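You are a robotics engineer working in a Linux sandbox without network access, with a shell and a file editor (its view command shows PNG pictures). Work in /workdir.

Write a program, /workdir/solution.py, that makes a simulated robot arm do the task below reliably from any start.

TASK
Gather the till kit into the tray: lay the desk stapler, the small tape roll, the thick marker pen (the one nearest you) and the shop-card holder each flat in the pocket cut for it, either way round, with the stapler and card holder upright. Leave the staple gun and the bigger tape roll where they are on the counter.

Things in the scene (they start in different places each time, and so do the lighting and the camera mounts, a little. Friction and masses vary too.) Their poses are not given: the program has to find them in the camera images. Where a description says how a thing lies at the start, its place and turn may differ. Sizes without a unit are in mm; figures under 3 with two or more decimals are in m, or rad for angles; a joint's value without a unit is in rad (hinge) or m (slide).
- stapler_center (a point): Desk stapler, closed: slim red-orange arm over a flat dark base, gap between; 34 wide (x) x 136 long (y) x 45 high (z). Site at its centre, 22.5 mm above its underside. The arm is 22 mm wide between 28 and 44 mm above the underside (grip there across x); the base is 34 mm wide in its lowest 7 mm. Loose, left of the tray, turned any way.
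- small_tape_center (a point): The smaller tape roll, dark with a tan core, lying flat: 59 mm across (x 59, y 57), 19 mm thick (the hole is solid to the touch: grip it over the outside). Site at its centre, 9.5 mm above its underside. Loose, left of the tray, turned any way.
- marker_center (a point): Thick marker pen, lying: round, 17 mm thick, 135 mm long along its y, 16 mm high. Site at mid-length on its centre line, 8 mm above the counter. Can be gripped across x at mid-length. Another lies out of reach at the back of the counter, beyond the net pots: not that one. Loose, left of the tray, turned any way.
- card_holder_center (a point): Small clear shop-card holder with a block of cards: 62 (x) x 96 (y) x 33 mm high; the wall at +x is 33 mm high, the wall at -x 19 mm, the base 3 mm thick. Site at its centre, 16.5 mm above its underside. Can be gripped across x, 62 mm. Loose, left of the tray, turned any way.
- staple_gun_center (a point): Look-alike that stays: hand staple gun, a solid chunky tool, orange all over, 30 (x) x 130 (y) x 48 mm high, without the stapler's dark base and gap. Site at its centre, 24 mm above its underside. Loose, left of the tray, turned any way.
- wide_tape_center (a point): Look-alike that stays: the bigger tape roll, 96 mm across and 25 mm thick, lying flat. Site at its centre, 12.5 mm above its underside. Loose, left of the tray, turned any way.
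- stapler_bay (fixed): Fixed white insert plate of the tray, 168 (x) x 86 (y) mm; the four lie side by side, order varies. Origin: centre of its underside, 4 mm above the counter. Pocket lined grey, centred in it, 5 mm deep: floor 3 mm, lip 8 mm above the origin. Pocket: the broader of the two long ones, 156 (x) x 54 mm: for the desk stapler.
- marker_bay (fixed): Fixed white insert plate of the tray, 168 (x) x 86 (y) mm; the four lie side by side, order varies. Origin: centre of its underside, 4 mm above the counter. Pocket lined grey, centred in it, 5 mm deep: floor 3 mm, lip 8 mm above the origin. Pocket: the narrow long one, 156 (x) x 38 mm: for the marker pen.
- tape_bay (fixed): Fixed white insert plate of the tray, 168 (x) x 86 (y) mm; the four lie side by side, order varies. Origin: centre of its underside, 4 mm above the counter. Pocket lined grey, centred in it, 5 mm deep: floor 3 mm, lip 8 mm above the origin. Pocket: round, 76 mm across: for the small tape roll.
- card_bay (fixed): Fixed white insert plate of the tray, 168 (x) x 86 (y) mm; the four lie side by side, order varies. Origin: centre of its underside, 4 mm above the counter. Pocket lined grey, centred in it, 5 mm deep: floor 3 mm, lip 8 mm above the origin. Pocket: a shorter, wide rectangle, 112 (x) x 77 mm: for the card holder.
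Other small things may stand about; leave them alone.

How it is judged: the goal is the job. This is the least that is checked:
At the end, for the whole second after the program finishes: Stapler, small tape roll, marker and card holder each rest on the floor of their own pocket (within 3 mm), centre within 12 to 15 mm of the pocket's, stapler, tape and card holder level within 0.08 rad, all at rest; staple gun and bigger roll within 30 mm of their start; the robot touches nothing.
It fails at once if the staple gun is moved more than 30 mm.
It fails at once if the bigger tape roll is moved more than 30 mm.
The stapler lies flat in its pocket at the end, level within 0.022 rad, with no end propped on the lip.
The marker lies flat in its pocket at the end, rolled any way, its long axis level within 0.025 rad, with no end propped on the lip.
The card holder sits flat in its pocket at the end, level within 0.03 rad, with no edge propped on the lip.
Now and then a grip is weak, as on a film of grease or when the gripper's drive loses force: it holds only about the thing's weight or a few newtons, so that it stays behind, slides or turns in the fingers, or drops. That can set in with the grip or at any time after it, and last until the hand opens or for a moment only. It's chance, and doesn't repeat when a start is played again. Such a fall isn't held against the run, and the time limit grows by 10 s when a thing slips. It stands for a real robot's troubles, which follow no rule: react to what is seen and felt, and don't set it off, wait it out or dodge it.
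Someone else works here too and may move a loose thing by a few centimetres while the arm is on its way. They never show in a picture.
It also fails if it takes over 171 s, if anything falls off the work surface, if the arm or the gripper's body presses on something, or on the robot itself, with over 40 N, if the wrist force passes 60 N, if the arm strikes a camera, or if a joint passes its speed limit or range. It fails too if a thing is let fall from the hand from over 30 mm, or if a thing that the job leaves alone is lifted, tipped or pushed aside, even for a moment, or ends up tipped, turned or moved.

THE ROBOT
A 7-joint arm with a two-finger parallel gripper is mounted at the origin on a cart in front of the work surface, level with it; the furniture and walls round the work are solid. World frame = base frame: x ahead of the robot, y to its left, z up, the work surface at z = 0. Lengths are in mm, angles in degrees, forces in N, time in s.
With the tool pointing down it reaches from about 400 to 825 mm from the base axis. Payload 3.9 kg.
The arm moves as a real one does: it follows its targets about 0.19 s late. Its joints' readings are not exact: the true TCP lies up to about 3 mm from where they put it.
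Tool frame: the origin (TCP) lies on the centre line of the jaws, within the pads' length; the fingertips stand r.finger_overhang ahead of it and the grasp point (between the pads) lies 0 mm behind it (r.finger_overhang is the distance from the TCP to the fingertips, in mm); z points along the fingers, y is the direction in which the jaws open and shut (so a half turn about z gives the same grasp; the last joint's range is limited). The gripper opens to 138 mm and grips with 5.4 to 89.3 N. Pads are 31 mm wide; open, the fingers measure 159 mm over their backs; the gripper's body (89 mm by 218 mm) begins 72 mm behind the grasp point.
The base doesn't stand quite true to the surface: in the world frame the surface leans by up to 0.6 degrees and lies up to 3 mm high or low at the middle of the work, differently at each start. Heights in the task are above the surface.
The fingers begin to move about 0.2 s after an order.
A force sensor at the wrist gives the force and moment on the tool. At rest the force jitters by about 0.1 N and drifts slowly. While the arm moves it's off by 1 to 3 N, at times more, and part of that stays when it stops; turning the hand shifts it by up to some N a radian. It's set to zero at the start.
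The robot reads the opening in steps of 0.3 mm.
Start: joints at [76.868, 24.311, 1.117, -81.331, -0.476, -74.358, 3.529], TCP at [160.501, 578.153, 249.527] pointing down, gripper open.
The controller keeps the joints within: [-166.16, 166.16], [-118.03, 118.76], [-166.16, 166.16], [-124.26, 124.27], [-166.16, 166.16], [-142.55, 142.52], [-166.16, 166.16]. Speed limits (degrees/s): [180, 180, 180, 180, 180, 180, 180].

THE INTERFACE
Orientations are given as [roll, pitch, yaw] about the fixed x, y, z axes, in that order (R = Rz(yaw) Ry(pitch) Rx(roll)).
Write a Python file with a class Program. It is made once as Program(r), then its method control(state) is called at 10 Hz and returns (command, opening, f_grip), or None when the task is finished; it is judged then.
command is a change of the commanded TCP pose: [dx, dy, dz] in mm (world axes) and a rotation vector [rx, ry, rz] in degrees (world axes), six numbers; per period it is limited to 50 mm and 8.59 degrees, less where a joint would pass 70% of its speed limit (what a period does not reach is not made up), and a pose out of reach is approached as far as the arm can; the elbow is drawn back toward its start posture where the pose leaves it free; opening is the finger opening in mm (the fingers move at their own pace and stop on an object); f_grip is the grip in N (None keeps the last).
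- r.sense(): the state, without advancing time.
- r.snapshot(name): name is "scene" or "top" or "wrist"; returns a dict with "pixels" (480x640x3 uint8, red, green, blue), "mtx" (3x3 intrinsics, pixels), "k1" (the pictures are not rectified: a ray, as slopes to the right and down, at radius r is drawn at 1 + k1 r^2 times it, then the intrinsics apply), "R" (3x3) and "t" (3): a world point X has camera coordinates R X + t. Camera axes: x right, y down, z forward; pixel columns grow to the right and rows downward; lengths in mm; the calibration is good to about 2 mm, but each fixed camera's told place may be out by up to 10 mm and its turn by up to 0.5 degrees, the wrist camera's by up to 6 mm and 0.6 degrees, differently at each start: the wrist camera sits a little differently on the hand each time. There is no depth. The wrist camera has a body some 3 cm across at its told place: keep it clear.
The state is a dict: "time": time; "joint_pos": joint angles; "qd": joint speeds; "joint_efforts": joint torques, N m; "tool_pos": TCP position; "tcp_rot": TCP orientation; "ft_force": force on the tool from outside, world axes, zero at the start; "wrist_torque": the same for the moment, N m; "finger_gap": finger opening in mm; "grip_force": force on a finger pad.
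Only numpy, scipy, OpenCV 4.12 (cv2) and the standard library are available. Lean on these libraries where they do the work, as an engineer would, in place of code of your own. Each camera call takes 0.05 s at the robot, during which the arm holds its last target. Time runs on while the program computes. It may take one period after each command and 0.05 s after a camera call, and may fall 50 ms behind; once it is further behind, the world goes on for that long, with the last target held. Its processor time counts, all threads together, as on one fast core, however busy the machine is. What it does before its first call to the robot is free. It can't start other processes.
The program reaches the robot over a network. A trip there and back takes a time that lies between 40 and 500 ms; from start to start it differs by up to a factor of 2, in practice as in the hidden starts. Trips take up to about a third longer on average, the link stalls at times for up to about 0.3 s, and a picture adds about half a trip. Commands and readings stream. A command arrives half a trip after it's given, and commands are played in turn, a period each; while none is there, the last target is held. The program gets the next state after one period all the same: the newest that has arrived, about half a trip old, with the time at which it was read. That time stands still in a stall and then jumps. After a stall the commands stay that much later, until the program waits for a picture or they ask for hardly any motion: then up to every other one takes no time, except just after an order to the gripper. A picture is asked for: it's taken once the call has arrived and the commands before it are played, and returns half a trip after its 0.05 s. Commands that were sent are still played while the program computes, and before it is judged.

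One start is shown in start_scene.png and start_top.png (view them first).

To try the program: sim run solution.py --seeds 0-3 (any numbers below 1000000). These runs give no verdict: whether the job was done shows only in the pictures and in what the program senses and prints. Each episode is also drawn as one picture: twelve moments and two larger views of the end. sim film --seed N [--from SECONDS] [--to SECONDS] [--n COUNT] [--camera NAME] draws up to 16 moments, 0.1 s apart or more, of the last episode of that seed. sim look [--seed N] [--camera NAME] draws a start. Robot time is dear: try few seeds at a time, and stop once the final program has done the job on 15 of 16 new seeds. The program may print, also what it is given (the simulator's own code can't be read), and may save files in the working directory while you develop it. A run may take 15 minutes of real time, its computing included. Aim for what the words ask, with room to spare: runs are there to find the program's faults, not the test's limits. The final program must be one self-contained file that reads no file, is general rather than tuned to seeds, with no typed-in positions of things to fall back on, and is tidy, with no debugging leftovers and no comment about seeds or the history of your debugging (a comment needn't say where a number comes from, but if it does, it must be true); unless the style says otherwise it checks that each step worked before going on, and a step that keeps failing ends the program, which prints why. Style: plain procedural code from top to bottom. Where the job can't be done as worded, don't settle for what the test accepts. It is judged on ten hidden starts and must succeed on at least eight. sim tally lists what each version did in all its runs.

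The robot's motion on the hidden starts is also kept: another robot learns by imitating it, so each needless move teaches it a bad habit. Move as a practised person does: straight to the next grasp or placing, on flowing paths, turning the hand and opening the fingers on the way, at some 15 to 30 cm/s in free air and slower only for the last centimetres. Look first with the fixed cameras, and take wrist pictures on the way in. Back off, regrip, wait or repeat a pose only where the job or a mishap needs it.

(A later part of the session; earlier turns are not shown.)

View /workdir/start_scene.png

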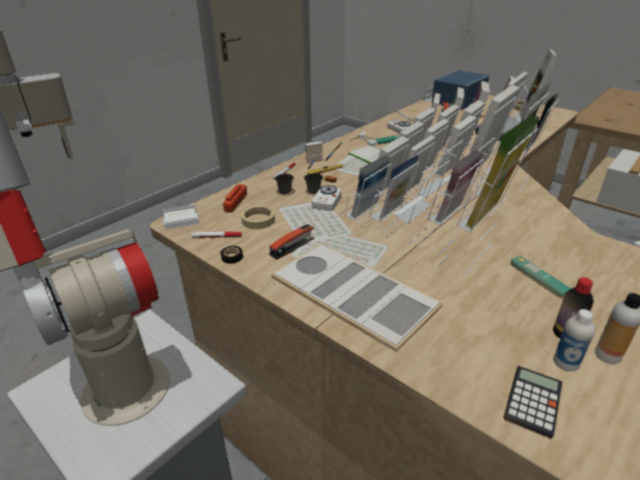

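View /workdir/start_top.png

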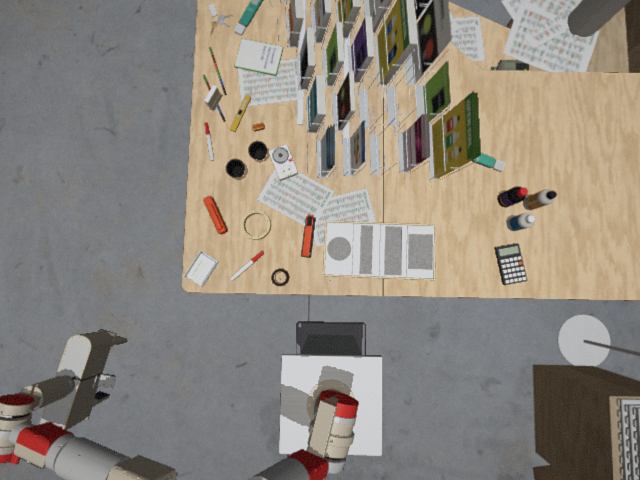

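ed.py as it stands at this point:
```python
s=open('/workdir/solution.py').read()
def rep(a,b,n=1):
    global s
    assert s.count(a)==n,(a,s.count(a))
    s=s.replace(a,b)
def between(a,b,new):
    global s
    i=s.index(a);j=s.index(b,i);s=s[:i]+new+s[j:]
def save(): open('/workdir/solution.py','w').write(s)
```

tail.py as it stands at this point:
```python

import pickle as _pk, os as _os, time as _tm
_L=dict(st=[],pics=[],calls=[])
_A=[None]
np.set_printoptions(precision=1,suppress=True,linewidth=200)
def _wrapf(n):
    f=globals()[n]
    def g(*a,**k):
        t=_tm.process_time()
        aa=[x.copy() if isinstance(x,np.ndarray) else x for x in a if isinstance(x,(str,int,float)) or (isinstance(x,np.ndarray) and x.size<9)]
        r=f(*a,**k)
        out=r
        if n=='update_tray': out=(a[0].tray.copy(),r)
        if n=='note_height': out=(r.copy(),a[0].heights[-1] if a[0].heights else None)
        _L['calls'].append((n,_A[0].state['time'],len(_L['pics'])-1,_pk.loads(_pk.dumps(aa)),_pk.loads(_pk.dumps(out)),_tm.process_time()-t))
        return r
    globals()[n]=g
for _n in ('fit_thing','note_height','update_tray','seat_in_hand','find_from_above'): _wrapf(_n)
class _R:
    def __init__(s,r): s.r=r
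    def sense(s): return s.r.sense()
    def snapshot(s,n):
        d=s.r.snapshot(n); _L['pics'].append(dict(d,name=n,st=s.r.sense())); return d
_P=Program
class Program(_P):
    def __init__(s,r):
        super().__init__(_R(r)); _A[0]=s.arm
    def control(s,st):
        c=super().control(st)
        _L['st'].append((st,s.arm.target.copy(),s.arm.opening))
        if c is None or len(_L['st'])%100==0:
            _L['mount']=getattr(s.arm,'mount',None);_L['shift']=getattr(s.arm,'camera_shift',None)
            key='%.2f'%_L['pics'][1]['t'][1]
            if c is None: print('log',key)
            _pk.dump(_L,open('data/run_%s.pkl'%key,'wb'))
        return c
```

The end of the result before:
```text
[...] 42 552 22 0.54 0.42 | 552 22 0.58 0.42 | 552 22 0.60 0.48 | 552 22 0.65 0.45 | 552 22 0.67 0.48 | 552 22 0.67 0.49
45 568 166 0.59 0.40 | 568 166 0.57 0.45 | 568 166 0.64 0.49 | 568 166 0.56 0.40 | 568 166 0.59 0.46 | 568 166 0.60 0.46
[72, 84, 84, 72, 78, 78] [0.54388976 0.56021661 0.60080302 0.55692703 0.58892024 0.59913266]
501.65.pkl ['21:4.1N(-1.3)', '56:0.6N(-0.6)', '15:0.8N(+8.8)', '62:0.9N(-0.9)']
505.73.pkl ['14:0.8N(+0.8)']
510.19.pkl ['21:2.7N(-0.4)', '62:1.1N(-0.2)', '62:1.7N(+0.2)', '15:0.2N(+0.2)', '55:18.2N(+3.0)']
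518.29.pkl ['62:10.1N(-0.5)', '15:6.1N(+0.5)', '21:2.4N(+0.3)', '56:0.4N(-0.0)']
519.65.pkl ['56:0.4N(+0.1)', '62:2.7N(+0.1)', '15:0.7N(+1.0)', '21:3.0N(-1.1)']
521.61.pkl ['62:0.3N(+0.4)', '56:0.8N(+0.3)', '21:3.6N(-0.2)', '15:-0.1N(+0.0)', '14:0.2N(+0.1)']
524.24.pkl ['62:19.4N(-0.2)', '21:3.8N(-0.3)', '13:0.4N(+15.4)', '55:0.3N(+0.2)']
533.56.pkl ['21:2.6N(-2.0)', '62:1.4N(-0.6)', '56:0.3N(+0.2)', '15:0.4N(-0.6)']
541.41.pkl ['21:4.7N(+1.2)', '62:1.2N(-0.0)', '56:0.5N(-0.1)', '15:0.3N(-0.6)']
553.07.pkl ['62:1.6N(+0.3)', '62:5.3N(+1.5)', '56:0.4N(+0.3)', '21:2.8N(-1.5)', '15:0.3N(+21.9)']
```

```bash
cd /workdir; cat > t4.py <<'E'
from solution import *
import pickle
V=[]
for f,i,g in(('553.07',11,[591.3,37.2,2,-135,0]),('533.56',9,[426,252,0,-22,0])):
    L=pickle.load(open('data/run_%s.pkl'%f,'rb'));p=L['pics'][i];V.append((make_view(dict(p,t=p['t']+L['shift']),1),g))
Lk=pickle.load(open('data/looks.pkl','rb'))
for s in(13,16,29,35,47):
    w=survey(SimpleNamespace(r=SimpleNamespace(snapshot=lambda n:Lk[s,'top'])));V.append((make_view(Lk[s,'top'],.5),w.things['staple gun']))
R=[]
for h in(13,15):
  for z in(25,32,38,44):
    for ft in(3,8,14):
        m=np.vstack([sides(-58,58,h,z,RED,foot=ft),*[end(64*s,s,9,z,RED,foot=ft,pitch=4) for s in(-1,1)]])
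        sc=[refine(v,m,g,[0,1,3],[4,3] if k>1 else [4,2.5,1.5])[1] for k,(v,g) in enumerate(V)];R.append((np.mean(sc),h,z,ft,np.round(sc,2)))
for r in sorted(R,key=lambda r:-r[0])[:4]:print(r)
E
python3 t4.py
```

```bash
cd /workdir; cat solution.py
```

```text
(np.float64(0.8088444073994955), 13, 32, 8, array([0.95, 0.64, 0.78, 0.88, 0.89, 0.63, 0.89]))
(np.float64(0.8035339930700877), 13, 32, 3, array([0.97, 0.66, 0.78, 0.86, 0.88, 0.6 , 0.88]))
(np.float64(0.8016051943339999), 15, 25, 8, array([0.95, 0.66, 0.77, 0.87, 0.87, 0.61, 0.88]))
(np.float64(0.7972451997181726), 15, 32, 14, array([0.97, 0.65, 0.76, 0.86, 0.87, 0.6 , 0.87]))
```

```text
"""Gather the till kit into the tray.

The top camera gives the layout.  The wrist camera, calibrated on the finger
pads, gives each thing's pose before the grasp, its seat in the hand before it
is set down, and its place in the pocket afterwards.  Units: mm, degrees, N, s.
A thing's pose is (x, y, z of its underside, yaw of its length, pitch); the
hand points down, and its pose is (x, y, z of the TCP, yaw).
"""
import itertools
from collections import namedtuple
from types import SimpleNamespace

import cv2
import numpy as np
from scipy.optimize import minimize
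from scipy.spatial.distance import cdist
from scipy.spatial.transform import Rotation

START = (160.501, 578.153, 249.527, 74.5)   # the hand's target when the program begins
PERIOD = 0.1
OVERHANG = 11       # fingertips ahead of the TCP
HOVER = 88          # TCP height for travel with an empty hand and for wrist pictures
CARRY = 65          # height of a carried thing's underside
FLOOR, LIP = 7, 12  # pocket floor and lip above the counter
BAY = 86            # distance between pockets
FAST, NEAR, SLOW, TURN_RATE = 280, 160, 40, 80
GRIP = 15
MIN_REACH = 428     # with the wrist nearer to the base than this, the elbow nears its limit
WRIST = 370         # from the TCP up to the wrist
TRIES = 4
CLEARLY, BARELY = 0.6, 0.45   # model scores of a thing in a wrist picture

# span: width between the pads; tips: fingertip height above the underside;
# pocket: half length and half width; sigma: error of a height got from its size in a picture.
Item = namedtuple("Item", "length width height span tips pocket sigma")
KIT = {
    "stapler": Item(136, 34, 45, 22, 20, (78, 27), 2.5),
    "marker": Item(135, 14, 16, 16, 3, (78, 19), 1.5),
    "tape": Item(58, 58, 19, 58, 8, (38, 38), 2.0),
    "card holder": Item(96, 62, 33, 62, 8.5, (56, 38.5), 6.0),
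}


class Failure(Exception):
    """A step that cannot be completed."""


# ---------------------------------------------------------------- shape models
# A model is a table of point pairs in a thing's own frame (x along its length,
# z up from its underside).  A row holds: the point; the outward normal, for a
# pair that straddles an edge; a fixed offset, for a pair that compares two
# patches; the height of the edge's foot, which is the outline when that side
# faces the camera; the step in log RGB expected from outside to inside; and
# the kind of pair: it shows that step, a step of either sign, or none at all.
SIGNED, EITHER, PLAIN = range(3)
RED = (2.5, -2.5, 0)
NOT_RED = (-2.5, 2.5, 0)
DARK = (-0.6, -0.6, -0.6)
GREY = (-1.3, -1.3, -1.3)
WHITE = (-3, 0, 5)
GREEN = (-6, 10, -6)
INK = (-3, -3, -3)
YELLOW = (0, 8, -6)


def pairs(a, b, colour, normal=(0, 0, 0), offset=(0, 0, 0), foot=None, kind=SIGNED, pitch=8):
    count = max(2, round(np.linalg.norm(np.subtract(b, a)) / pitch))
    return np.array([[*p, *normal, *offset, p[2] if foot is None else foot, *colour, kind]
                     for p in np.linspace(a, b, 2 * count + 1)[1::2]])


def sides(x0, x1, half, z, colour, **options):
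    return np.vstack([pairs((x0, s * half, z), (x1, s * half, z), colour, (0, s, 0), **options) for s in (-1, 1)])


def end(x, outward, half, z, colour, **options):
    return pairs((x, -half, z), (x, half, z), colour, (outward, 0, 0), **options)


def box(x0, x1, half, z, colour, **options):
    return np.vstack([sides(x0, x1, half, z, colour, **options),
                      end(x0, -1, half, z, colour, **options), end(x1, 1, half, z, colour, **options)])


def ring(radius, z, colour, foot=None, outward=1):
    angles = np.linspace(0, 2 * np.pi, 32, endpoint=False)
    return np.array([[radius * c, radius * s, z, outward * c, outward * s, 0, 0, 0, 0,
                      z if foot is None else foot, *colour, SIGNED] for c, s in zip(np.cos(angles), np.sin(angles))])


def lettering(x0, x1, y, colour, beside):
    """A line of print on the top card: darker than the paper beside it and beyond either end."""
    ends = [pairs((x - 4 * s, y, 18), (x - 0.5 * s, y, 18), colour, offset=(5.5 * s, 0, 0), pitch=0.9)
            for x, s in ((x0, -1), (x1, 1))]
    return np.vstack([pairs((x0, y, 18), (x1, y, 18), colour, offset=(0, beside, 0), pitch=6), *ends])


MODELS = {
    "stapler": np.vstack([
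        sides(-58, 26, 11, 40, RED, foot=30), end(-64.5, -1, 9, 33, RED, pitch=3),
        end(67, 1, 9, 37, RED, foot=30, pitch=3), box(30.5, 60, 7.7, 45, NOT_RED, pitch=6),
        sides(-66, 66, 16.6, 7, DARK, foot=0, pitch=12), end(67, 1, 14, 7, DARK, foot=0)]),
    "marker": np.vstack([
        sides(23, 45, 7.2, 8, RED, pitch=4), sides(45, 65, 6, 8, RED, pitch=4),
        end(67.5, 1, 3, 13, RED, foot=3, pitch=1), end(21.5, -1, 4, 15, RED, pitch=1.6),
        sides(-58, 18, 7.2, 8, WHITE, pitch=11), end(-67.5, -1, 3, 13.5, WHITE, foot=2.5, pitch=1.5),
        sides(-56, 18, 7.2, 8, INK, kind=EITHER, pitch=7), end(-67.5, -1, 3, 13.5, INK, foot=2.5, kind=EITHER, pitch=2),
        pairs((-62, 0, 15), (12, 0, 15), INK, offset=(4, 0, 0), kind=PLAIN, pitch=6)]),
    "tape": np.vstack([ring(27.9, 19, DARK, foot=0), ring(19.2, 19, DARK, outward=-1)]),
    "card holder": np.vstack([
        pairs((-48, 31, 33), (48, 31, 33), WHITE, (0, 1, 0), foot=0, pitch=6),
        pairs((-48, -31, 19), (48, -31, 19), WHITE, (0, -1, 0), foot=0, pitch=6),
        *[end(43 * s, s, 27, 18, WHITE, pitch=6) for s in (-1, 1)],
        *[end(48 * s, s, 28, 3, WHITE, foot=0) for s in (-1, 1)],
        lettering(-35.5, 28, 12, GREEN, 8), lettering(-36, 23, 0.5, INK, -7), lettering(-36, 18, -14, INK, -7),
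        *[pairs((-39, y, 18), (33, y, 18), INK, offset=(5, 0, 0), kind=PLAIN) for y in (-7, -22)],
        pairs((35, -24, 18), (35, 18, 18), INK, offset=(0, 5, 0), kind=PLAIN)]),
    "staple gun": box(-65, 65, 15, 38, RED, foot=0),
    "big tape": np.vstack([ring(48, 25, YELLOW), ring(39, 25, YELLOW, outward=-1)]),
}
POCKETS = {name: ring(38, LIP, GREY) if name == "tape" else box(-item.pocket[0], item.pocket[0], item.pocket[1], LIP, GREY)
           for name, item in KIT.items()}
# The dark faces of the fully open pads, from the TCP with z up.
PADS = np.vstack([pairs(a, b, (-0.8, -0.8, -0.8), normal, pitch=2.5) for s in (-1, 1) for a, b, normal in [
    ((-12, 69 * s, -9), (12, 69 * s, -9), (0, -0.7 * s, -0.7)),
    ((-13.75, 69 * s, -6), (-13.75, 69 * s, 29), (-1, 0, 0)),
    ((13.75, 72.2 * s, -6), (13.75, 72.2 * s, 34), (1, 0, 0)),
    ((-10, 72.2 * s, 37.7), (12, 72.2 * s, 37.7), (0, 0.7 * s, 0.7))]])
FLIP = np.diag([1.0, -1.0, -1.0])   # between that frame and the tool frame


def tray_model(order):
    model = [POCKETS[name].copy() for name in order]
    for slot, pocket in enumerate(model):
        pocket[:, 1] += BAY * (slot - 1.5)
    return np.vstack(model)


# -------------------------------------------------------------------- geometry
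def turn(yaw, pitch=0):
    return Rotation.from_euler("ZY", [yaw, pitch], degrees=True).as_matrix()


def wrap(angle, period=360):
    return (angle + period / 2) % period - period / 2


def to_world(pose, points):
    return np.asarray(points) @ turn(*pose[3:]).T + pose[:3]


def to_local(pose, points):
    return (np.asarray(points) - pose[:3]) @ turn(*pose[3:])


def grid(xs, ys, zs):
    return np.stack(np.meshgrid(xs, ys, zs), -1).reshape(-1, 3).astype(float)


def around(pose, radius, step):
    offsets = np.arange(-radius, radius + 1, step)
    return pose[:3] + grid(offsets, offsets, [0])


def pocket_pose(world, name):
    centre = to_world(world.tray, [0, BAY * (world.order.index(name) - 1.5), FLOOR])
    return np.array([*centre, world.tray[3], 0])


def over_tray(world, points, margin=0):
    return (np.abs(to_local(world.tray, points)[..., :2]) < np.array([90, 178]) + margin).all(-1)


def footprint(name, heights):
    item = KIT[name]
    return grid([-item.length / 2, item.length / 2], [-item.width / 2, item.width / 2], heights)


def overlaps_other(world, name, pose):
    """Whether a thing at this pose would lie where another one is known to be."""
    own = to_world(pose, MODELS[name][:, :3])[:, :2]
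    return any(cdist(own, to_world(known, MODELS[other][:, :3])[:, :2]).min() < 2
               for other, known in world.things.items() if other != name)


def counter_height(world, place):
    """Height of the counter at a place: a plane through the heights seen so far, drawn toward z = 0."""
    def row(p):
        return np.array([1, p[0] - world.tray[0], p[1]])

    rows = [*np.diag([1 / 2.5, 1 / 0.006, 1 / 0.006])] + [row(p) / sigma for p, sigma in world.heights]
    values = [0, 0, 0] + [p[2] / sigma for p, sigma in world.heights]
    return row(place) @ np.linalg.lstsq(rows, values)[0]


def resting(world, pose):
    """The pose set down on the counter, or on a pocket's floor if it is over the tray."""
    z = world.tray[2] + FLOOR if over_tray(world, pose[:3]) else counter_height(world, pose)
    return np.array([*pose[:2], z, pose[3], 0])


# --------------------------------------------------------------- model fitting
def make_view(shot, blur, hidden=None):
    view = dict(shot, eye=-shot["R"].T @ shot["t"])
    view["log"] = cv2.GaussianBlur(np.log(shot["pixels"].astype(np.float32) + 12), (0, 0), blur)
    if hidden is not None:
        view["log"][hidden > 0] = np.nan
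    return view


def to_pixels(view, x, y, z):
    (fx, _, cx), (_, fy, cy), _ = view["mtx"].tolist()
    x, y = x / z, y / z
    bend = 1 + float(view["k1"]) * np.minimum(x * x + y * y, 2)
    return x * bend * fx + cx, y * bend * fy + cy


def colours(view, places, offsets):
    """Log colour at every place plus every offset; NaN where out of sight."""
    origins = (places @ view["R"].T + view["t"]).T.astype(np.float32)
    offsets = (offsets @ view["R"].T).T.astype(np.float32)
    u, v = to_pixels(view, *(origins[:, :, None] + offsets[:, None, :]))
    return cv2.remap(view["log"], u, v, cv2.INTER_LINEAR, borderValue=(np.nan,) * 3)


def responses(view, model, places, rotation, reach):
    """How well each pair of the model shows at each place, from -1 to 1; NaN where out of sight."""
    points, normals = model[:, :3].copy(), model[:, 3:6]
    eye = (view["eye"] - places.mean(0)) @ rotation
    facing = ((eye - points) * normals).sum(1) > 0
    points[facing, 2] = model[facing, 9]
    seen = colours(view, places, np.vstack([points - reach * normals, points + reach * normals + model[:, 6:9]]) @ rotation.T)
    step = seen[:, :len(model)] - seen[:, len(model):]
    weights = model[:, 10:13].astype(np.float32)
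    shown = np.tanh(sum(step[..., k] * weights[:, k] for k in range(3)))
    either, plain = model[:, 13] == EITHER, model[:, 13] == PLAIN
    shown[:, either] = np.abs(shown[:, either])
    shown[:, plain] = 1 - 3 * np.minimum(np.abs(shown[:, plain]), 2 / 3)
    return shown


def search(view, model, places, angles, reach):
    """The best pose among all places and all (yaw, pitch) angles."""
    scores = np.array([np.nansum(responses(view, model, places, turn(*a), reach), 1) for a in angles])
    i, j = np.unravel_index(scores.argmax(), scores.shape)
    return np.array([*places[j], *angles[i]], float)


def refine(view, model, pose, free, reaches):
    """Polish the free parts of a pose.  Returns it and the mean response of the pairs in sight."""
    pose = np.array(pose, float)

    def shown(values, reach):
        pose[free] = values
        return responses(view, model, pose[None, :3], turn(*pose[3:]), reach)

    for reach in reaches:
        simplex = pose[free] + reach * np.vstack([np.zeros(len(free)), np.eye(len(free))])
        best = minimize(lambda values: -np.nansum(shown(values, reach)), pose[free], method="Nelder-Mead",
                        options=dict(initial_simplex=simplex, xatol=0.1, fatol=0.05, maxfev=120))
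        last = shown(best.x, reach)
    return pose, np.nansum(last) / max(np.isfinite(last).sum(), len(model) / 2)


def yaws(name, middle, spread, step):
    """The (yaw, pitch) angles to try for a level thing; the card holder's two ends are easily confused."""
    if "tape" in name:
        return [(middle, 0)]
    ends = (0, 180) if name == "card holder" and spread < 90 else (0,)
    return [(middle + e + d, 0) for e in ends for d in np.arange(-spread, spread + 1, step)]


def planar(name):
    return [0, 1] if "tape" in name else [0, 1, 3]


# ------------------------------------------------------------------ top camera
def likely_places(view, name, places):
    """The places whose colour suits the middle of the thing."""
    height = 40 if "staple" in name else 12
    red, green, blue = colours(view, places, np.array([[0, 0, height]]))[:, 0].T
    pale = red - blue < np.nanpercentile(red - blue, 70) - 0.12
    if "staple" in name:
        return places[red - green > 0.5]
    if name == "tray":
        return places[pale & (blue > np.nanmedian(blue) - 0.5)]
    return places if "tape" in name else places[pale & (blue > np.nanmedian(blue) - 0.1)]


def find_tray(view):
    """Find the round pocket, then the turn and order that explain the other three."""
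    places = likely_places(view, "tray", grid(np.arange(380, 680, 5), np.arange(-600, 200, 5), [0]))
    disc = search(view, POCKETS["tape"], places, [(0, 0)], 5)
    best = (-np.inf,)
    for yaw in range(-40, 41, 2):
        slots = disc[:3] + np.outer(np.arange(-3, 4) * BAY, turn(yaw)[:, 1])
        shown = {name: np.nansum(responses(view, POCKETS[name], slots, turn(yaw), 5), 1) for name in KIT}
        for order in itertools.permutations(KIT):
            first = 3 - order.index("tape")
            score = sum(shown[name][first + k] for k, name in enumerate(order))
            if score > best[0]:
                best = score, order, [*slots[first:first + 4].mean(0), yaw, 0]
    pose, score = refine(view, tray_model(best[1]), best[2], [0, 1, 3], [4, 3])
    if score < 0.35:
        raise Failure("the tray is not in sight")
    return best[1], pose


def find_from_above(view, name, places):
    places = likely_places(view, name, places)
    if len(places) == 0:
        return None, 0
    pose = search(view, MODELS[name], places, yaws(name, 0, 176, 8), 4)
    return refine(view, MODELS[name], pose, planar(name), [3])


def survey(arm):
    view = make_view(arm.r.snapshot("top"), 0.5)
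    order, tray = find_tray(view)
    world = SimpleNamespace(order=order, tray=tray, things={}, heights=[], top_error=None)
    places = grid(np.arange(340, 720, 4), np.arange(-150, 520, 4), [0])
    places = places[to_local(tray, places)[:, 1] > 2 * BAY + 20]
    for name in ("stapler", "staple gun", "tape", "big tape", "marker", "card holder"):
        pose, score = find_from_above(view, name, places)
        if score < 0.2:
            raise Failure(f"the top camera does not show the {name}")
        world.things[name] = pose
        places = places[np.linalg.norm(places - pose[:3], axis=1) > 40]
    return world


# ---------------------------------------------------------------- wrist camera
def calibrate_wrist(arm):
    """Find where the wrist camera really sits on the hand from the pads in its picture."""
< truncated lines 335-346 >
...ict(mount, t=mount["t"] + arm.camera_shift)


def hide(arm, hidden, corners):
    """Blank the outline of a convex body, given in the hand's frame."""
    outline = np.column_stack(to_pixels(arm.mount, *(corners @ arm.mount["R"].T + arm.mount["t"]).T))
    cv2.fillConvexPoly(hidden, cv2.convexHull(outline.round().astype(np.int32)), 1)


def wrist_picture(arm):
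    """A wrist picture with its corrected calibration, and the mask of the gripper in it."""
    shot = arm.r.snapshot("wrist")
    shot = dict(shot, t=shot["t"] + arm.camera_shift)
    half = arm.r.sense()["finger_gap"] / 2
    hidden = np.zeros(shot["pixels"].shape[:2], np.uint8)
    hidden[394:] = 1
    for side in (-1, 1):
        tip = grid([-15, 16.5], [side * (half - 0.5), side * (half + 12)], [-OVERHANG])
        root = grid([-15, 16.5], [side * (half - 0.5), side * (half + 21)], [65])
        hide(arm, hidden, np.vstack([tip, root]))
        hide(arm, hidden, grid([-15, 16.5], [side * half, side * (half + 65)], [56, 72]))
    return shot, hidden


def fit_thing(shot, hidden, name, guess, radius, spread):
    """The pose of a thing near a guess, and how well it shows."""
    pose = search(make_view(shot, 2.2, hidden), MODELS[name], around(guess, radius, 4), yaws(name, guess[3], spread, 6), 3.5)
    return refine(make_view(shot, 1, hidden), MODELS[name], pose, planar(name), [2.5, 1.5])


def note_height(world, shot, hidden, name, pose):
    """Learn the counter's height from the thing's size in the picture, and set the thing on it."""
    view = make_view(shot, 0.8, hidden)
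    seen, score = refine(view, MODELS[name], pose, sorted(planar(name) + [2]), [1.5, 1])
    if abs(seen[2] - pose[2]) < 9:
        world.heights.append((seen[:3], KIT[name].sigma / score ** 2))
    level = counter_height(world, pose)
    eye = view["eye"] - [0, 0, KIT[name].height / 2]
    return np.array([*(eye + (pose[:3] - eye) * (level - eye[2]) / (pose[2] - eye[2])), *pose[3:]])


def update_neighbours(world, shot, hidden, name):
    """Refresh the poses of the things that the fingers will pass closely."""
    for other, known in world.things.items():
        if other != name and np.linalg.norm(known[:2] - world.things[name][:2]) < 130:
            pose, score = fit_thing(shot, hidden, other, resting(world, known), 32, 12)
            if score > CLEARLY and not overlaps_other(world, other, pose):
                world.things[other] = pose


def update_tray(world, shot, hidden):
    model = tray_model(world.order)
    guess = np.array([*world.tray[:2], counter_height(world, world.tray), *world.tray[3:]])
    pose = search(make_view(shot, 2.2, hidden), model, around(guess, 21, 3), [(guess[3], 0)], 3.5)
    pose, score = refine(make_view(shot, 1, hidden), model, pose, [0, 1, 2, 3], [2.5, 1.2])
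    if score < 0.25:
        return False
    world.tray = pose
    world.heights.append((pose[:3], 1.5))
    return True


def seat_in_hand(arm, shot, hidden, name, gripped):
    """The pose of the held thing in the hand's frame: it may have slid or pivoted between the pads."""
    shot = dict(arm.mount, pixels=shot["pixels"])
    coarse, fine = make_view(shot, 2.5, hidden), make_view(shot, 1.2, hidden)
    model = MODELS[name][np.isfinite(responses(coarse, MODELS[name], gripped[None, :3], turn(*gripped[3:]), 3)[0])]
    level = search(coarse, model, gripped[:3] + grid(np.arange(-8, 9, 2), [0], [0]), [gripped[3:]], 2)
    level, level_score = refine(fine, model, level, [0], [1.5])
    places = gripped[:3] + grid(np.arange(-18, 19, 3), [0], np.arange(-20, 5, 4))
    slid = search(coarse, model, places, [(gripped[3], pitch) for pitch in range(-50, 51, 5)], 3)
    slid, slid_score = refine(fine, model, slid, [0, 2, 4], [2, 1.5])
    if slid_score > max(level_score + 0.15, CLEARLY):
        return slid, slid_score
    return (level if level_score > CLEARLY else gripped), level_score


# ---------------------------------------------------------------------- motion
def attitude(hand):
    """The hand's turn from pointing straight down at yaw 0: near the base it leans to keep the wrist in reach."""
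    radius = np.linalg.norm(hand[:2])
    lean = max(MIN_REACH - radius, 0) / WRIST
    return Rotation.from_rotvec(np.array([-hand[1], hand[0], 0]) * lean / radius) * Rotation.from_euler("z", hand[3], degrees=True)


def send(arm, target):
    """The command that takes the hand's target to a new one."""
    turning = (attitude(target) * attitude(arm.target).inv()).as_rotvec(degrees=True)
    step = target[:3] - arm.target[:3]
    arm.target = target
    return [*step, *turning]


def move(arm, legs, stop=None):
    """Follow (goal, speed) legs as one path with rounded corners.  Returns False if stop() cut it short."""
    times, corners = [0], [arm.target]
    for goal, speed in legs:
        change = np.subtract(goal, corners[-1])
        times.append(times[-1] + max(np.linalg.norm(change[:3]) / speed, abs(change[3]) / TURN_RATE, 1e-3))
        corners.append(np.array(goal, float))
    window = np.array([1, 3, 4, 3, 1]) / 12
    count = int(np.ceil(times[-1] / PERIOD))
    ticks = np.arange(2 - len(window), count + len(window)) * times[-1] / count
    path = np.column_stack([np.convolve(np.interp(ticks, times, axis), window, "valid") for axis in np.transpose(corners)])
    for target in path:
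        if stop and stop():
            return False
        yield send(arm, target)
    return True


def wait_until(arm, done, seconds):
    for _ in range(round(seconds / PERIOD)):
        if done():
            return True
        yield send(arm, arm.target)
    return done()


def at_height(hand, z):
    return np.array([hand[0], hand[1], z, hand[3]])


def touch_guard(arm, limit):
    """A test that turns true once something pushes the hand up by more than the limit."""
    resting = arm.state["ft_force"][2]
    return lambda: arm.state["ft_force"][2] - resting > limit


# -------------------------------------------------------------------- grasping
def finger_room(world, name, hand):
    """The widest half opening at which the fingers pass the neighbours."""
    points = [to_world(pose, MODELS[other][:, :3]) for other, pose in world.things.items() if other != name]
    if not over_tray(world, hand[:3]):
        points.append(to_world(world.tray, box(-90, 90, 178, LIP, GREY)[:, :3]))
    x, y, _ = np.abs(to_local(hand, np.vstack(points))).T
    return y[x < 24].min(initial=np.inf) - 14


def plan_grasp(arm, world, name):
    """The hand pose and opening for the thing: little turning, the last joint in range, the fingers clear."""
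    pose, item = world.things[name], KIT[name]
    azimuth = np.degrees(np.arctan2(pose[1], pose[0]))
    options = np.arange(-90, 91, 5) + world.tray[3] if name == "tape" else wrap(pose[3] + np.array([0, 180]))

    def room(yaw):
        return finger_room(world, name, np.array([*pose[:3], yaw])) - item.span / 2

    def cost(yaw):
        return abs(yaw - arm.target[3]) + 1.2 * abs(yaw - world.tray[3]) + 10 * max(30 - room(yaw), 0)

    yaw = min((yaw for yaw in options if abs(yaw - azimuth) < 150), key=cost)
    hand = np.array([*pose[:2], pose[2] + item.tips + OVERHANG, yaw])
    opening = item.span + np.clip(room(yaw), 12, 30)
    if over_tray(world, to_world(hand, grid([-15, 15], [-opening / 2 - 10, opening / 2 + 10], [0]))).any():
        hand[2] = max(hand[2], world.tray[2] + LIP + 0.5 + OVERHANG)
    return hand, opening


def approach(arm, world, name):
    """Bring the hand over the thing and fix its pose from the wrist picture."""
    for _ in range(TRIES):
        hand, arm.opening = plan_grasp(arm, world, name)
        yield from move(arm, [(at_height(hand, HOVER), FAST)])
        shot, hidden = wrist_picture(arm)
        guess = resting(world, world.things[name])
        pose, score = fit_thing(shot, hidden, name, guess, 24, 18)
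        if score < CLEARLY:
            pose, score = fit_thing(shot, hidden, name, guess, 76, 180)
        if score < BARELY or (score < CLEARLY and overlaps_other(world, name, pose)):
            yield from search_counter(arm, world, name)
            continue
        if not over_tray(world, pose[:3], 20):
            pose = note_height(world, shot, hidden, name, pose)
        world.things[name] = pose
        shift = pose[:2] - guess[:2]
        if world.top_error is None and np.linalg.norm(shift) < 20:
            world.top_error = shift
            for other in [world.tray] + [p for n, p in world.things.items() if n != name]:
                other[:2] += shift
        update_neighbours(world, shot, hidden, name)
        if np.linalg.norm(shift) < 30 and (name == "tape" or abs(wrap(pose[3] - guess[3], 180)) < 25):
            return
    raise Failure(f"the wrist camera does not show the {name} lying ready to be gripped")


def search_counter(arm, world, name):
    """Look for a lost thing with the top camera, taking the arm out of its view if need be."""
    error = [0, 0, 0] if world.top_error is None else [*world.top_error, 0]
    places = grid(np.arange(340, 720, 4), np.arange(-560, 520, 4), [0])
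    for other, pose in world.things.items():
        if other != name:
            places = places[np.linalg.norm((places + error - pose[:3])[:, :2], axis=1) > 25]
    pose, score = find_from_above(make_view(arm.r.snapshot("top"), 0.5), name, places)
    if score < 0.55:
        yield from move(arm, [(START, FAST)])
        pose, score = find_from_above(make_view(arm.r.snapshot("top"), 0.5), name, places)
    if score < 0.3:
        raise Failure(f"the {name} is nowhere to be seen")
    world.things[name] = pose + [*error, 0, 0]


def grasp(arm, world, name):
    """Go down and close the fingers.  Returns the thing's pose in the hand's frame, or None after a miss."""
    pose, item = world.things[name], KIT[name]
    hand, arm.opening = plan_grasp(arm, world, name)
    above = min(pose[2] + item.height + OVERHANG + 25, HOVER - 6)
    legs = [(at_height(hand, above), 0.7 * NEAR), (at_height(hand, hand[2] + 8), NEAR), (hand, SLOW)]
    blocked = touch_guard(arm, 10)
    if not (yield from move(arm, legs, lambda: blocked() and arm.state["tool_pos"][2] > hand[2] + 5)):
        return None
    arm.opening = 0
    yield from wait_until(arm, lambda: arm.state["finger_gap"] < item.span + 5 and arm.state["grip_force"] > GRIP / 2, 1.5)
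    if abs(arm.state["finger_gap"] - item.span) > 5:
        return None
    x, _, z = to_local(arm.target, pose[:3])
    return np.array([x, 0, z, 180 * round(wrap(pose[3] - hand[3]) / 180), 0])


def let_go(arm, name):
    """Open just enough to free the thing without meeting what lies in the next pocket."""
    span = KIT[name].span
    arm.opening = span + min(43 - span / 2, 24)


def hand_over_pocket(world, name, seat):
    """The hand pose that puts the held thing on the middle of its pocket's floor."""
    pocket, half = pocket_pose(world, name), KIT[name].height / 2
    x, _, z = to_world(seat, [0, 0, half])
    return np.array([*to_world(pocket, [-x, 0, half - z]), pocket[3]])


def carry_and_place(arm, world, name, seat):
    """Take the held thing to its pocket and let go.  Returns False if it is lost on the way."""
    item = KIT[name]

    def dropped():
        if arm.state["finger_gap"] < item.span - 6:
            return True
        world.things[name][:2] = arm.state["tool_pos"][:2]
        return False

    height = CARRY - seat[2]
    legs = [(at_height(arm.target, height), NEAR), (at_height(hand_over_pocket(world, name, seat), height), FAST)]
    if not (yield from move(arm, legs, dropped)):
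        return False
    shot, hidden = wrist_picture(arm)
    if arm.r.sense()["finger_gap"] < item.span - 6:
        return False
    seat, score = seat_in_hand(arm, shot, hidden, name, seat)
    hide(arm, hidden, to_world(seat, footprint(name, [0, item.height])))
    if not update_tray(world, shot, hidden):
        raise Failure("the wrist camera does not show the tray")
    hand = hand_over_pocket(world, name, seat)
    hand[2] = max(hand[2], world.tray[2] + LIP + 1.5 + OVERHANG)
    early = item.length / 2 * abs(np.sin(np.radians(seat[4])))   # a tilted thing touches sooner
    legs = [(at_height(hand, height - 15), NEAR), (at_height(hand, min(hand[2] + 10 + early, height - 15)), NEAR), (hand, SLOW)]
    yield from move(arm, legs, touch_guard(arm, 15))
    yield send(arm, arm.target)
    let_go(arm, name)
    yield from wait_until(arm, lambda: arm.state["finger_gap"] > item.span + 2, 0.5)
    world.things[name] = pocket_pose(world, name) + [0, 0, 0, seat[3], 0]
    return True


def lies_in_pocket(arm, world, name):
    """Rise clear and see whether the thing's whole footprint is inside its pocket."""
    item = KIT[name]
    yield from move(arm, [(at_height(arm.target, HOVER), NEAR)])
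    shot, hidden = wrist_picture(arm)
    update_tray(world, shot, hidden)
    pose, score = fit_thing(shot, hidden, name, resting(world, world.things[name]), 20, 12)
    if score < BARELY:
        return False
    world.things[name] = pose
    pocket = pocket_pose(world, name)
    if name == "tape":
        return np.linalg.norm(pose[:2] - pocket[:2]) < item.pocket[0] - item.width / 2 + 0.5
    corners = to_local(pocket, to_world(pose, footprint(name, [0])))
    return (np.abs(corners[:, :2]) < np.add(item.pocket, 0.5)).all()


# --------------------------------------------------------------------- the job
def put_in_tray(arm, world, name):
    for _ in range(TRIES):
        yield from approach(arm, world, name)
        seat = yield from grasp(arm, world, name)
        if seat is None:
            trouble = "the fingers missed it"
        elif not (yield from carry_and_place(arm, world, name, seat)):
            trouble = "it slipped from the fingers"
        elif not (yield from lies_in_pocket(arm, world, name)):
            trouble = "it does not lie in its pocket"
        else:
            return
        print(f"{name}: {trouble}")
        if arm.opening == 0:
            arm.opening = max(arm.state["finger_gap"], KIT[name].span) + 12
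        if arm.target[2] < HOVER - 15:
            yield from move(arm, [(at_height(arm.target, HOVER), NEAR)])
    raise Failure(f"gave up on the {name} after {TRIES} tries: {trouble}")


def gather_kit(arm):
    calibrate_wrist(arm)
    world = survey(arm)
    # The far pocket is filled first, so that nothing is carried over a thing already placed.
    for name in world.order:
        yield from put_in_tray(arm, world, name)
    print("The kit is in the tray.")


class Program:
    def __init__(self, r):
        self.arm = SimpleNamespace(r=r, state=None, target=np.array(START), opening=138, grip=GRIP)
        self.steps = gather_kit(self.arm)

    def control(self, state):
        self.arm.state = state
        try:
            return next(self.steps), self.arm.opening, self.arm.grip
        except StopIteration:
            return None
        except Failure as reason:
            print(f"Stopped: {reason}.")
            return None
```

```bash
cd /workdir; python3 - <<'E'
from ed import *
between('FLOOR, LIP = 7','class Failure','''OFFER = 30          # the same, where it is looked at over its pocket
FLOOR, LIP = 7, 12  # pocket floor and lip above the counter
BAY = 86            # distance between pockets
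FAST, NEAR, SLOW = 280, 160, 45   # mm/s
TURN_RATE = 80      # degrees/s
GRIP = 15
MIN_REACH = 428     # with the wrist nearer to the base than this, the elbow nears its limit
WRIST = 370         # from the TCP up to the wrist
TRIES = 4
CLEAR = 0.68        # a model score in a wrist picture that leaves no doubt

# span: width between the pads; tips: fingertip height above the underside;
# pocket: half length and half width; least: lowest score taken for the thing in
# a wrist picture; sigma: error of a height got from its size in that picture.
Item = namedtuple("Item", "length width height span tips pocket least sigma")
KIT = {
    "stapler": Item(136, 34, 45, 22, 17, (78, 27), 0.55, 2.5),
    "marker": Item(135, 14, 16, 15, 3, (78, 19), 0.56, 1.8),
    "tape": Item(58, 58, 19, 57, 8, (38, 38), 0.5, 2.0),
    "card holder": Item(96, 62, 33, 62, 8.5, (56, 38.5), 0.46, 6.0),
}


''')
rep('''    "staple gun": box(-65, 65, 15, 38, RED, foot=0),''','''    "staple gun": np.vstack([sides(-58, 58, 15, 25, RED, foot=8), *[end(64 * s, s, 9, 25, RED, foot=8, pitch=4) for s in (-1, 1)]]),''')
rep('''POCKETS = {''','''# The top camera cannot resolve the small print: there the card is a bright, plain patch with a green line.
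TOP_MODELS = {**MODELS, "card holder": np.vstack([
    pairs((-48, 31, 33), (48, 31, 33), BRIGHT, (0, 1, 0), foot=0, pitch=10),
    pairs((-48, -31, 19), (48, -31, 19), BRIGHT, (0, -1, 0), foot=0, pitch=10),
    *[end(45 * s, s, 28, 18, BRIGHT, foot=0) for s in (-1, 1)],
    pairs((-34, 12, 18), (26, 12, 18), GREEN, offset=(0, -19, 0), pitch=10),
    *[pairs((-36, y, 18), (30, y, 18), (4, 4, 4), offset=(6, 0, 0), kind=PLAIN, pitch=12) for y in (-21, -7, 2, 21)],
    *[pairs((-36, y, 18), (36, y, 18), (4, 4, 4), offset=(0, -y * 0.7, 0), kind=PLAIN, pitch=18) for y in (-21, -7)]])}
POCKETS = {''')
rep('GREEN = (','BRIGHT = (0, 0, 8)\nGREEN = (')
rep('''        best = minimize(lambda values: -np.nansum(shown(values, reach)), pose[free], method="Nelder-Mead",
''','''        best = minimize(lambda values: -np.nansum(shown(values, reach)), pose[free], method="Nelder-Mead",
                        bounds=[(value - 8, value + 8) for value in pose[free]],
''')
rep('''    pose = search(view, MODELS[name], places, yaws(name, 0, 176, 8), 4)
    return refine(view, MODELS[name], pose''','''    pose = search(view, TOP_MODELS[name], places, yaws(name, 0, 176, 8), 4)
    return refine(view, TOP_MODELS[name], pose''')
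rep('''    world = SimpleNamespace(order=order, tray=tray, things={}, heights=[], top_error=None)
''','''    # rough: what only the top camera has seen; top_error: what has been added to its places since.
    world = SimpleNamespace(order=order, tray=tray, things={}, heights=[], rough={"tray", *MODELS}, top_error=np.zeros(3))
''')
rep('''# ---------------------------------------------------------------- wrist camera
''','''def correct_top_error(world, name, shift):
    """The wrist camera found a thing shifted from where the top camera put it: the rest is shifted alike."""
    if name not in world.rough:
        return
    world.rough.remove(name)
    if name == "tray" or np.linalg.norm(shift) < 20:
        world.top_error[:2] += shift
        for other in world.rough:
            (world.tray if other == "tray" else world.things[other])[:2] += shift


# ---------------------------------------------------------------- wrist camera
''')
rep('''    half = arm.r.sense()["finger_gap"] / 2
''','''    arm.state = arm.r.sense()
    half = arm.state["finger_gap"] / 2
''')
rep('''            if score > CLEARLY and not overlaps_other(world, other, pose):
                world.things[other] = pose
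''','''            if score > CLEAR and not overlaps_other(world, other, pose):
                world.things[other] = pose
                world.rough.discard(other)
''')
rep('around(guess, 21, 3)','around(guess, 30, 3)')
rep('''        return False
    world.tray = pose
    world.heights.append((pose[:3], 1.5))
    return True
''','''        return False
    correct_top_error(world, "tray", pose[:2] - guess[:2])
    world.tray = pose
    world.heights.append((pose[:3], 2.0))
    return True
''')
rep('''max(level_score + 0.15, CLEARLY):
        return slid, slid_score
    return (level if level_score > CLEARLY else gripped), level_score''','''max(level_score + 0.15, CLEAR):
        return slid
    return level if level_score > 0.6 else gripped''')
rep('''def footprint(''','''def in_pocket(world, name):
    """Whether the thing's whole footprint is inside its pocket, so that no part can rest on the lip."""
    item, pose, pocket = KIT[name], world.things[name], pocket_pose(world, name)
    if name == "tape":
        return np.linalg.norm(pose[:2] - pocket[:2]) < item.pocket[0] - item.width / 2
    return (np.abs(to_local(pocket, to_world(pose, footprint(name, [0])))[:, :2]) < item.pocket).all()


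def footprint(''')
between('def approach(','def let_go','''def approach(arm, world, name):
    """Bring the hand over the thing and fix its pose from the wrist picture."""
    empty_spots = []
    for _ in range(TRIES):
        hand, arm.opening = plan_grasp(arm, world, name)
        yield from move(arm, [(at_height(hand, HOVER), FAST)])
        shot, hidden = wrist_picture(arm)
        guess = resting(world, world.things[name])
        pose, score = fit_thing(shot, hidden, name, guess, 24, 18)
        if score < CLEAR:
            pose, score = max((pose, score), fit_thing(shot, hidden, name, guess, 76, 180), key=lambda fit: fit[1])
        if score < KIT[name].least or (score < CLEAR and overlaps_other(world, name, pose)):
            print(f"{name}: not where it was expected")
            empty_spots.append(guess)
            yield from search_counter(arm, world, name, empty_spots)
            continue
        if not over_tray(world, pose[:3], 20):
            pose = note_height(world, shot, hidden, name, pose)
        shift = pose[:2] - guess[:2]
        correct_top_error(world, name, shift)
        world.things[name] = pose
        update_neighbours(world, shot, hidden, name)
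        # A thing seen far off the hand's middle is looked at again from straight above.
        if np.linalg.norm(shift) < 40 and (name == "tape" or abs(wrap(pose[3] - guess[3], 180)) < 25):
            return
    raise Failure(f"the wrist camera does not show the {name} lying ready to be gripped")


def search_counter(arm, world, name, empty_spots):
    """Look for a lost thing with the top camera, taking the arm out of its view if need be."""
    places = grid(np.arange(340, 720, 4), np.arange(-560, 520, 4), [0])
    taken = empty_spots + [pose for other, pose in world.things.items() if other != name]
    places = places[cdist(places[:, :2] + world.top_error[:2], np.array(taken)[:, :2]).min(1) > 25]
    pose, score = find_from_above(make_view(arm.r.snapshot("top"), 0.5), name, places)
    if score < 0.62:
        yield from move(arm, [(START, FAST)])
        pose, score = find_from_above(make_view(arm.r.snapshot("top"), 0.5), name, places)
    if score < 0.3:
        raise Failure(f"the {name} is nowhere to be seen")
    world.things[name] = pose + [*world.top_error, 0, 0]


def grasp(arm, world, name):
    """Go down and close the fingers.  Returns the thing's pose in the hand's frame, or None without a firm hold."""
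    pose, item = world.things[name], KIT[name]
    hand, arm.opening = plan_grasp(arm, world, name)
    above = min(pose[2] + item.height + OVERHANG + 25, HOVER - 6)
    legs = [(at_height(hand, above), 0.7 * NEAR), (at_height(hand, hand[2] + 8), NEAR), (hand, SLOW)]
    pushed = touch_guard(arm, 10)

    def blocked():
        return pushed() and arm.state["tool_pos"][2] > hand[2] + 5

    if not (yield from move(arm, legs, blocked)):
        return None
    arm.opening = 0
    yield from wait_until(arm, lambda: arm.state["finger_gap"] < item.span + 5 or blocked(), 2.5)
    if blocked():
        return None
    firm = yield from wait_until(arm, lambda: arm.state["grip_force"] > GRIP / 2, 0.5)
    if not firm or abs(arm.state["finger_gap"] - item.span) > 5:
        return None
    return np.array([0, 0, pose[2] - hand[2], 180 * round(wrap(pose[3] - hand[3]) / 180), 0])


''')
between('def carry_and_place','def gather_kit','''def carry_and_place(arm, world, name, seat):
    """Take the held thing to its pocket and let go.  Returns False if it is lost on the way."""
    item = KIT[name]

    def dropped():
        """Whether the fingers have closed on nothing; until then the thing goes where the hand goes."""
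        if arm.state["finger_gap"] < item.span - 6:
            return True
        world.things[name][[0, 1, 3]] = *arm.state["tool_pos"][:2], arm.state["tcp_rot"][2] + seat[3]
        return False

    hand = hand_over_pocket(world, name, seat)
    high, low = CARRY - seat[2], counter_height(world, hand) + OFFER - seat[2]
    legs = [(at_height(arm.target, high), NEAR), (at_height(hand, high), FAST), (at_height(hand, low), NEAR)]
    if not (yield from move(arm, legs, dropped)):
        return False
    shot, hidden = wrist_picture(arm)
    if dropped():
        return False
    seat = seat_in_hand(arm, shot, hidden, name, seat)
    hide(arm, hidden, to_world(seat, footprint(name, [0, item.height])))
    if not update_tray(world, shot, hidden):
        raise Failure("the wrist camera does not show the tray")
    hand = hand_over_pocket(world, name, seat)
    hand[2] = max(hand[2], world.tray[2] + LIP + 1 + OVERHANG)
    pushed = touch_guard(arm, 15)
    legs = [(at_height(hand, hand[2] + 14), 1.5 * SLOW), (hand, SLOW)]
    yield from move(arm, legs, lambda: dropped() or pushed())
    if dropped():
        return False
    yield send(arm, arm.target)
    let_go(arm, name)
    yield from wait_until(arm, lambda: arm.state["finger_gap"] > item.span + 2, 0.5)
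    return True


def check_placing(arm, world, name):
    """Rise clear and see whether the thing lies in its pocket."""
    yield from move(arm, [(at_height(arm.target, HOVER), NEAR)])
    shot, hidden = wrist_picture(arm)
    update_tray(world, shot, hidden)
    pose, score = fit_thing(shot, hidden, name, resting(world, world.things[name]), 20, 12)
    if score < KIT[name].least:
        return False
    world.things[name] = pose
    return in_pocket(world, name)


# --------------------------------------------------------------------- the job
def put_in_tray(arm, world, name):
    for _ in range(TRIES):
        yield from approach(arm, world, name)
        if in_pocket(world, name):
            return
        seat = yield from grasp(arm, world, name)
        if seat is None:
            trouble = "the fingers got no firm hold"
        elif not (yield from carry_and_place(arm, world, name, seat)):
            trouble = "it slipped from the fingers"
        elif not (yield from check_placing(arm, world, name)):
            trouble = "it does not lie in its pocket"
        else:
            return
        print(f"{name}: {trouble}")
        if arm.opening == 0:
            arm.opening = max(arm.state["finger_gap"], KIT[name].span) + 12
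        if arm.target[2] < HOVER - 15:
            yield from move(arm, [(at_height(arm.target, HOVER), NEAR)])
    raise Failure(f"gave up on the {name} after {TRIES} tries: {trouble}")


''')
rep(', opening=138, grip=GRIP)',', opening=138)');rep('self.arm.grip','GRIP')
save()
E
sed -i "s/        if n=='update_tray'/        if n=='seat_in_hand': out=(r,0.)\n&/" tail.py
mkdir -p old; mv data/run_* old/
cat solution.py tail.py > dev.py; sim run dev.py --seeds 24,42,20,21,46,37
```

```text
seed 24: ran (44.09 s, 2.39 s of it while the program computed)
  peaks (forces smoothed over 0.04 s; joint_speed as a share of its limit): {'wrist_N': 4.42, 'joint_speed': 0.47}; upsets: ['stapler was moved 35 mm at 3.5 s']
  printed:
    The kit is in the tray.
    log 505.73
seed 42: ran (43.23 s, 2.64 s of it while the program computed)
  peaks (forces smoothed over 0.04 s; joint_speed as a share of its limit): {'wrist_N': 13.2, 'joint_speed': 0.39}
  printed:
    The kit is in the tray.
    log 544.86
seed 20: ran (41.86 s, 2.02 s of it while the program computed)
  peaks (forces smoothed over 0.04 s; joint_speed as a share of its limit): {'wrist_N': 12.93, 'joint_speed': 0.29}; upsets: ['stapler was moved 26 mm at 3.8 s']
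  printed:
    The kit is in the tray.
    log 521.61
seed 21: ran (41.34 s, 2.18 s of it while the program computed)
  peaks (forces smoothed over 0.04 s; joint_speed as a share of its limit): {'wrist_N': 12.35, 'joint_speed': 0.25}
  printed:
    The kit is in the tray.
    log 553.07
seed 46: ran (45.04 s, 2.91 s of it while the program computed)
  peaks (forces smoothed over 0.04 s; joint_speed as a share of its limit): {'wrist_N': 8.95, 'joint_speed': 0.29}
  printed:
    tape: it slipped from the fingers
    The kit is in the tray.
    log 512.97
seed 37: ran (44.42 s, 1.93 s of it while the program computed)
  peaks (forces smoothed over 0.04 s; joint_speed as a share of its limit): {'wrist_N': 25.69, 'joint_speed': 0.32}
  printed:
    The kit is in the tray.
    log 544.22
seed 20 drawn, picture: /workdir/pics/film_21_20.png
seed 21 drawn, picture: /workdir/pics/film_21_21.png
seed 24 drawn, picture: /workdir/pics/film_21_24.png
seed 37 drawn, picture: /workdir/pics/film_21_37.png
seed 42 drawn, picture: /workdir/pics/film_21_42.png
seed 46 drawn, picture: /workdir/pics/film_21_46.png
6 run
```

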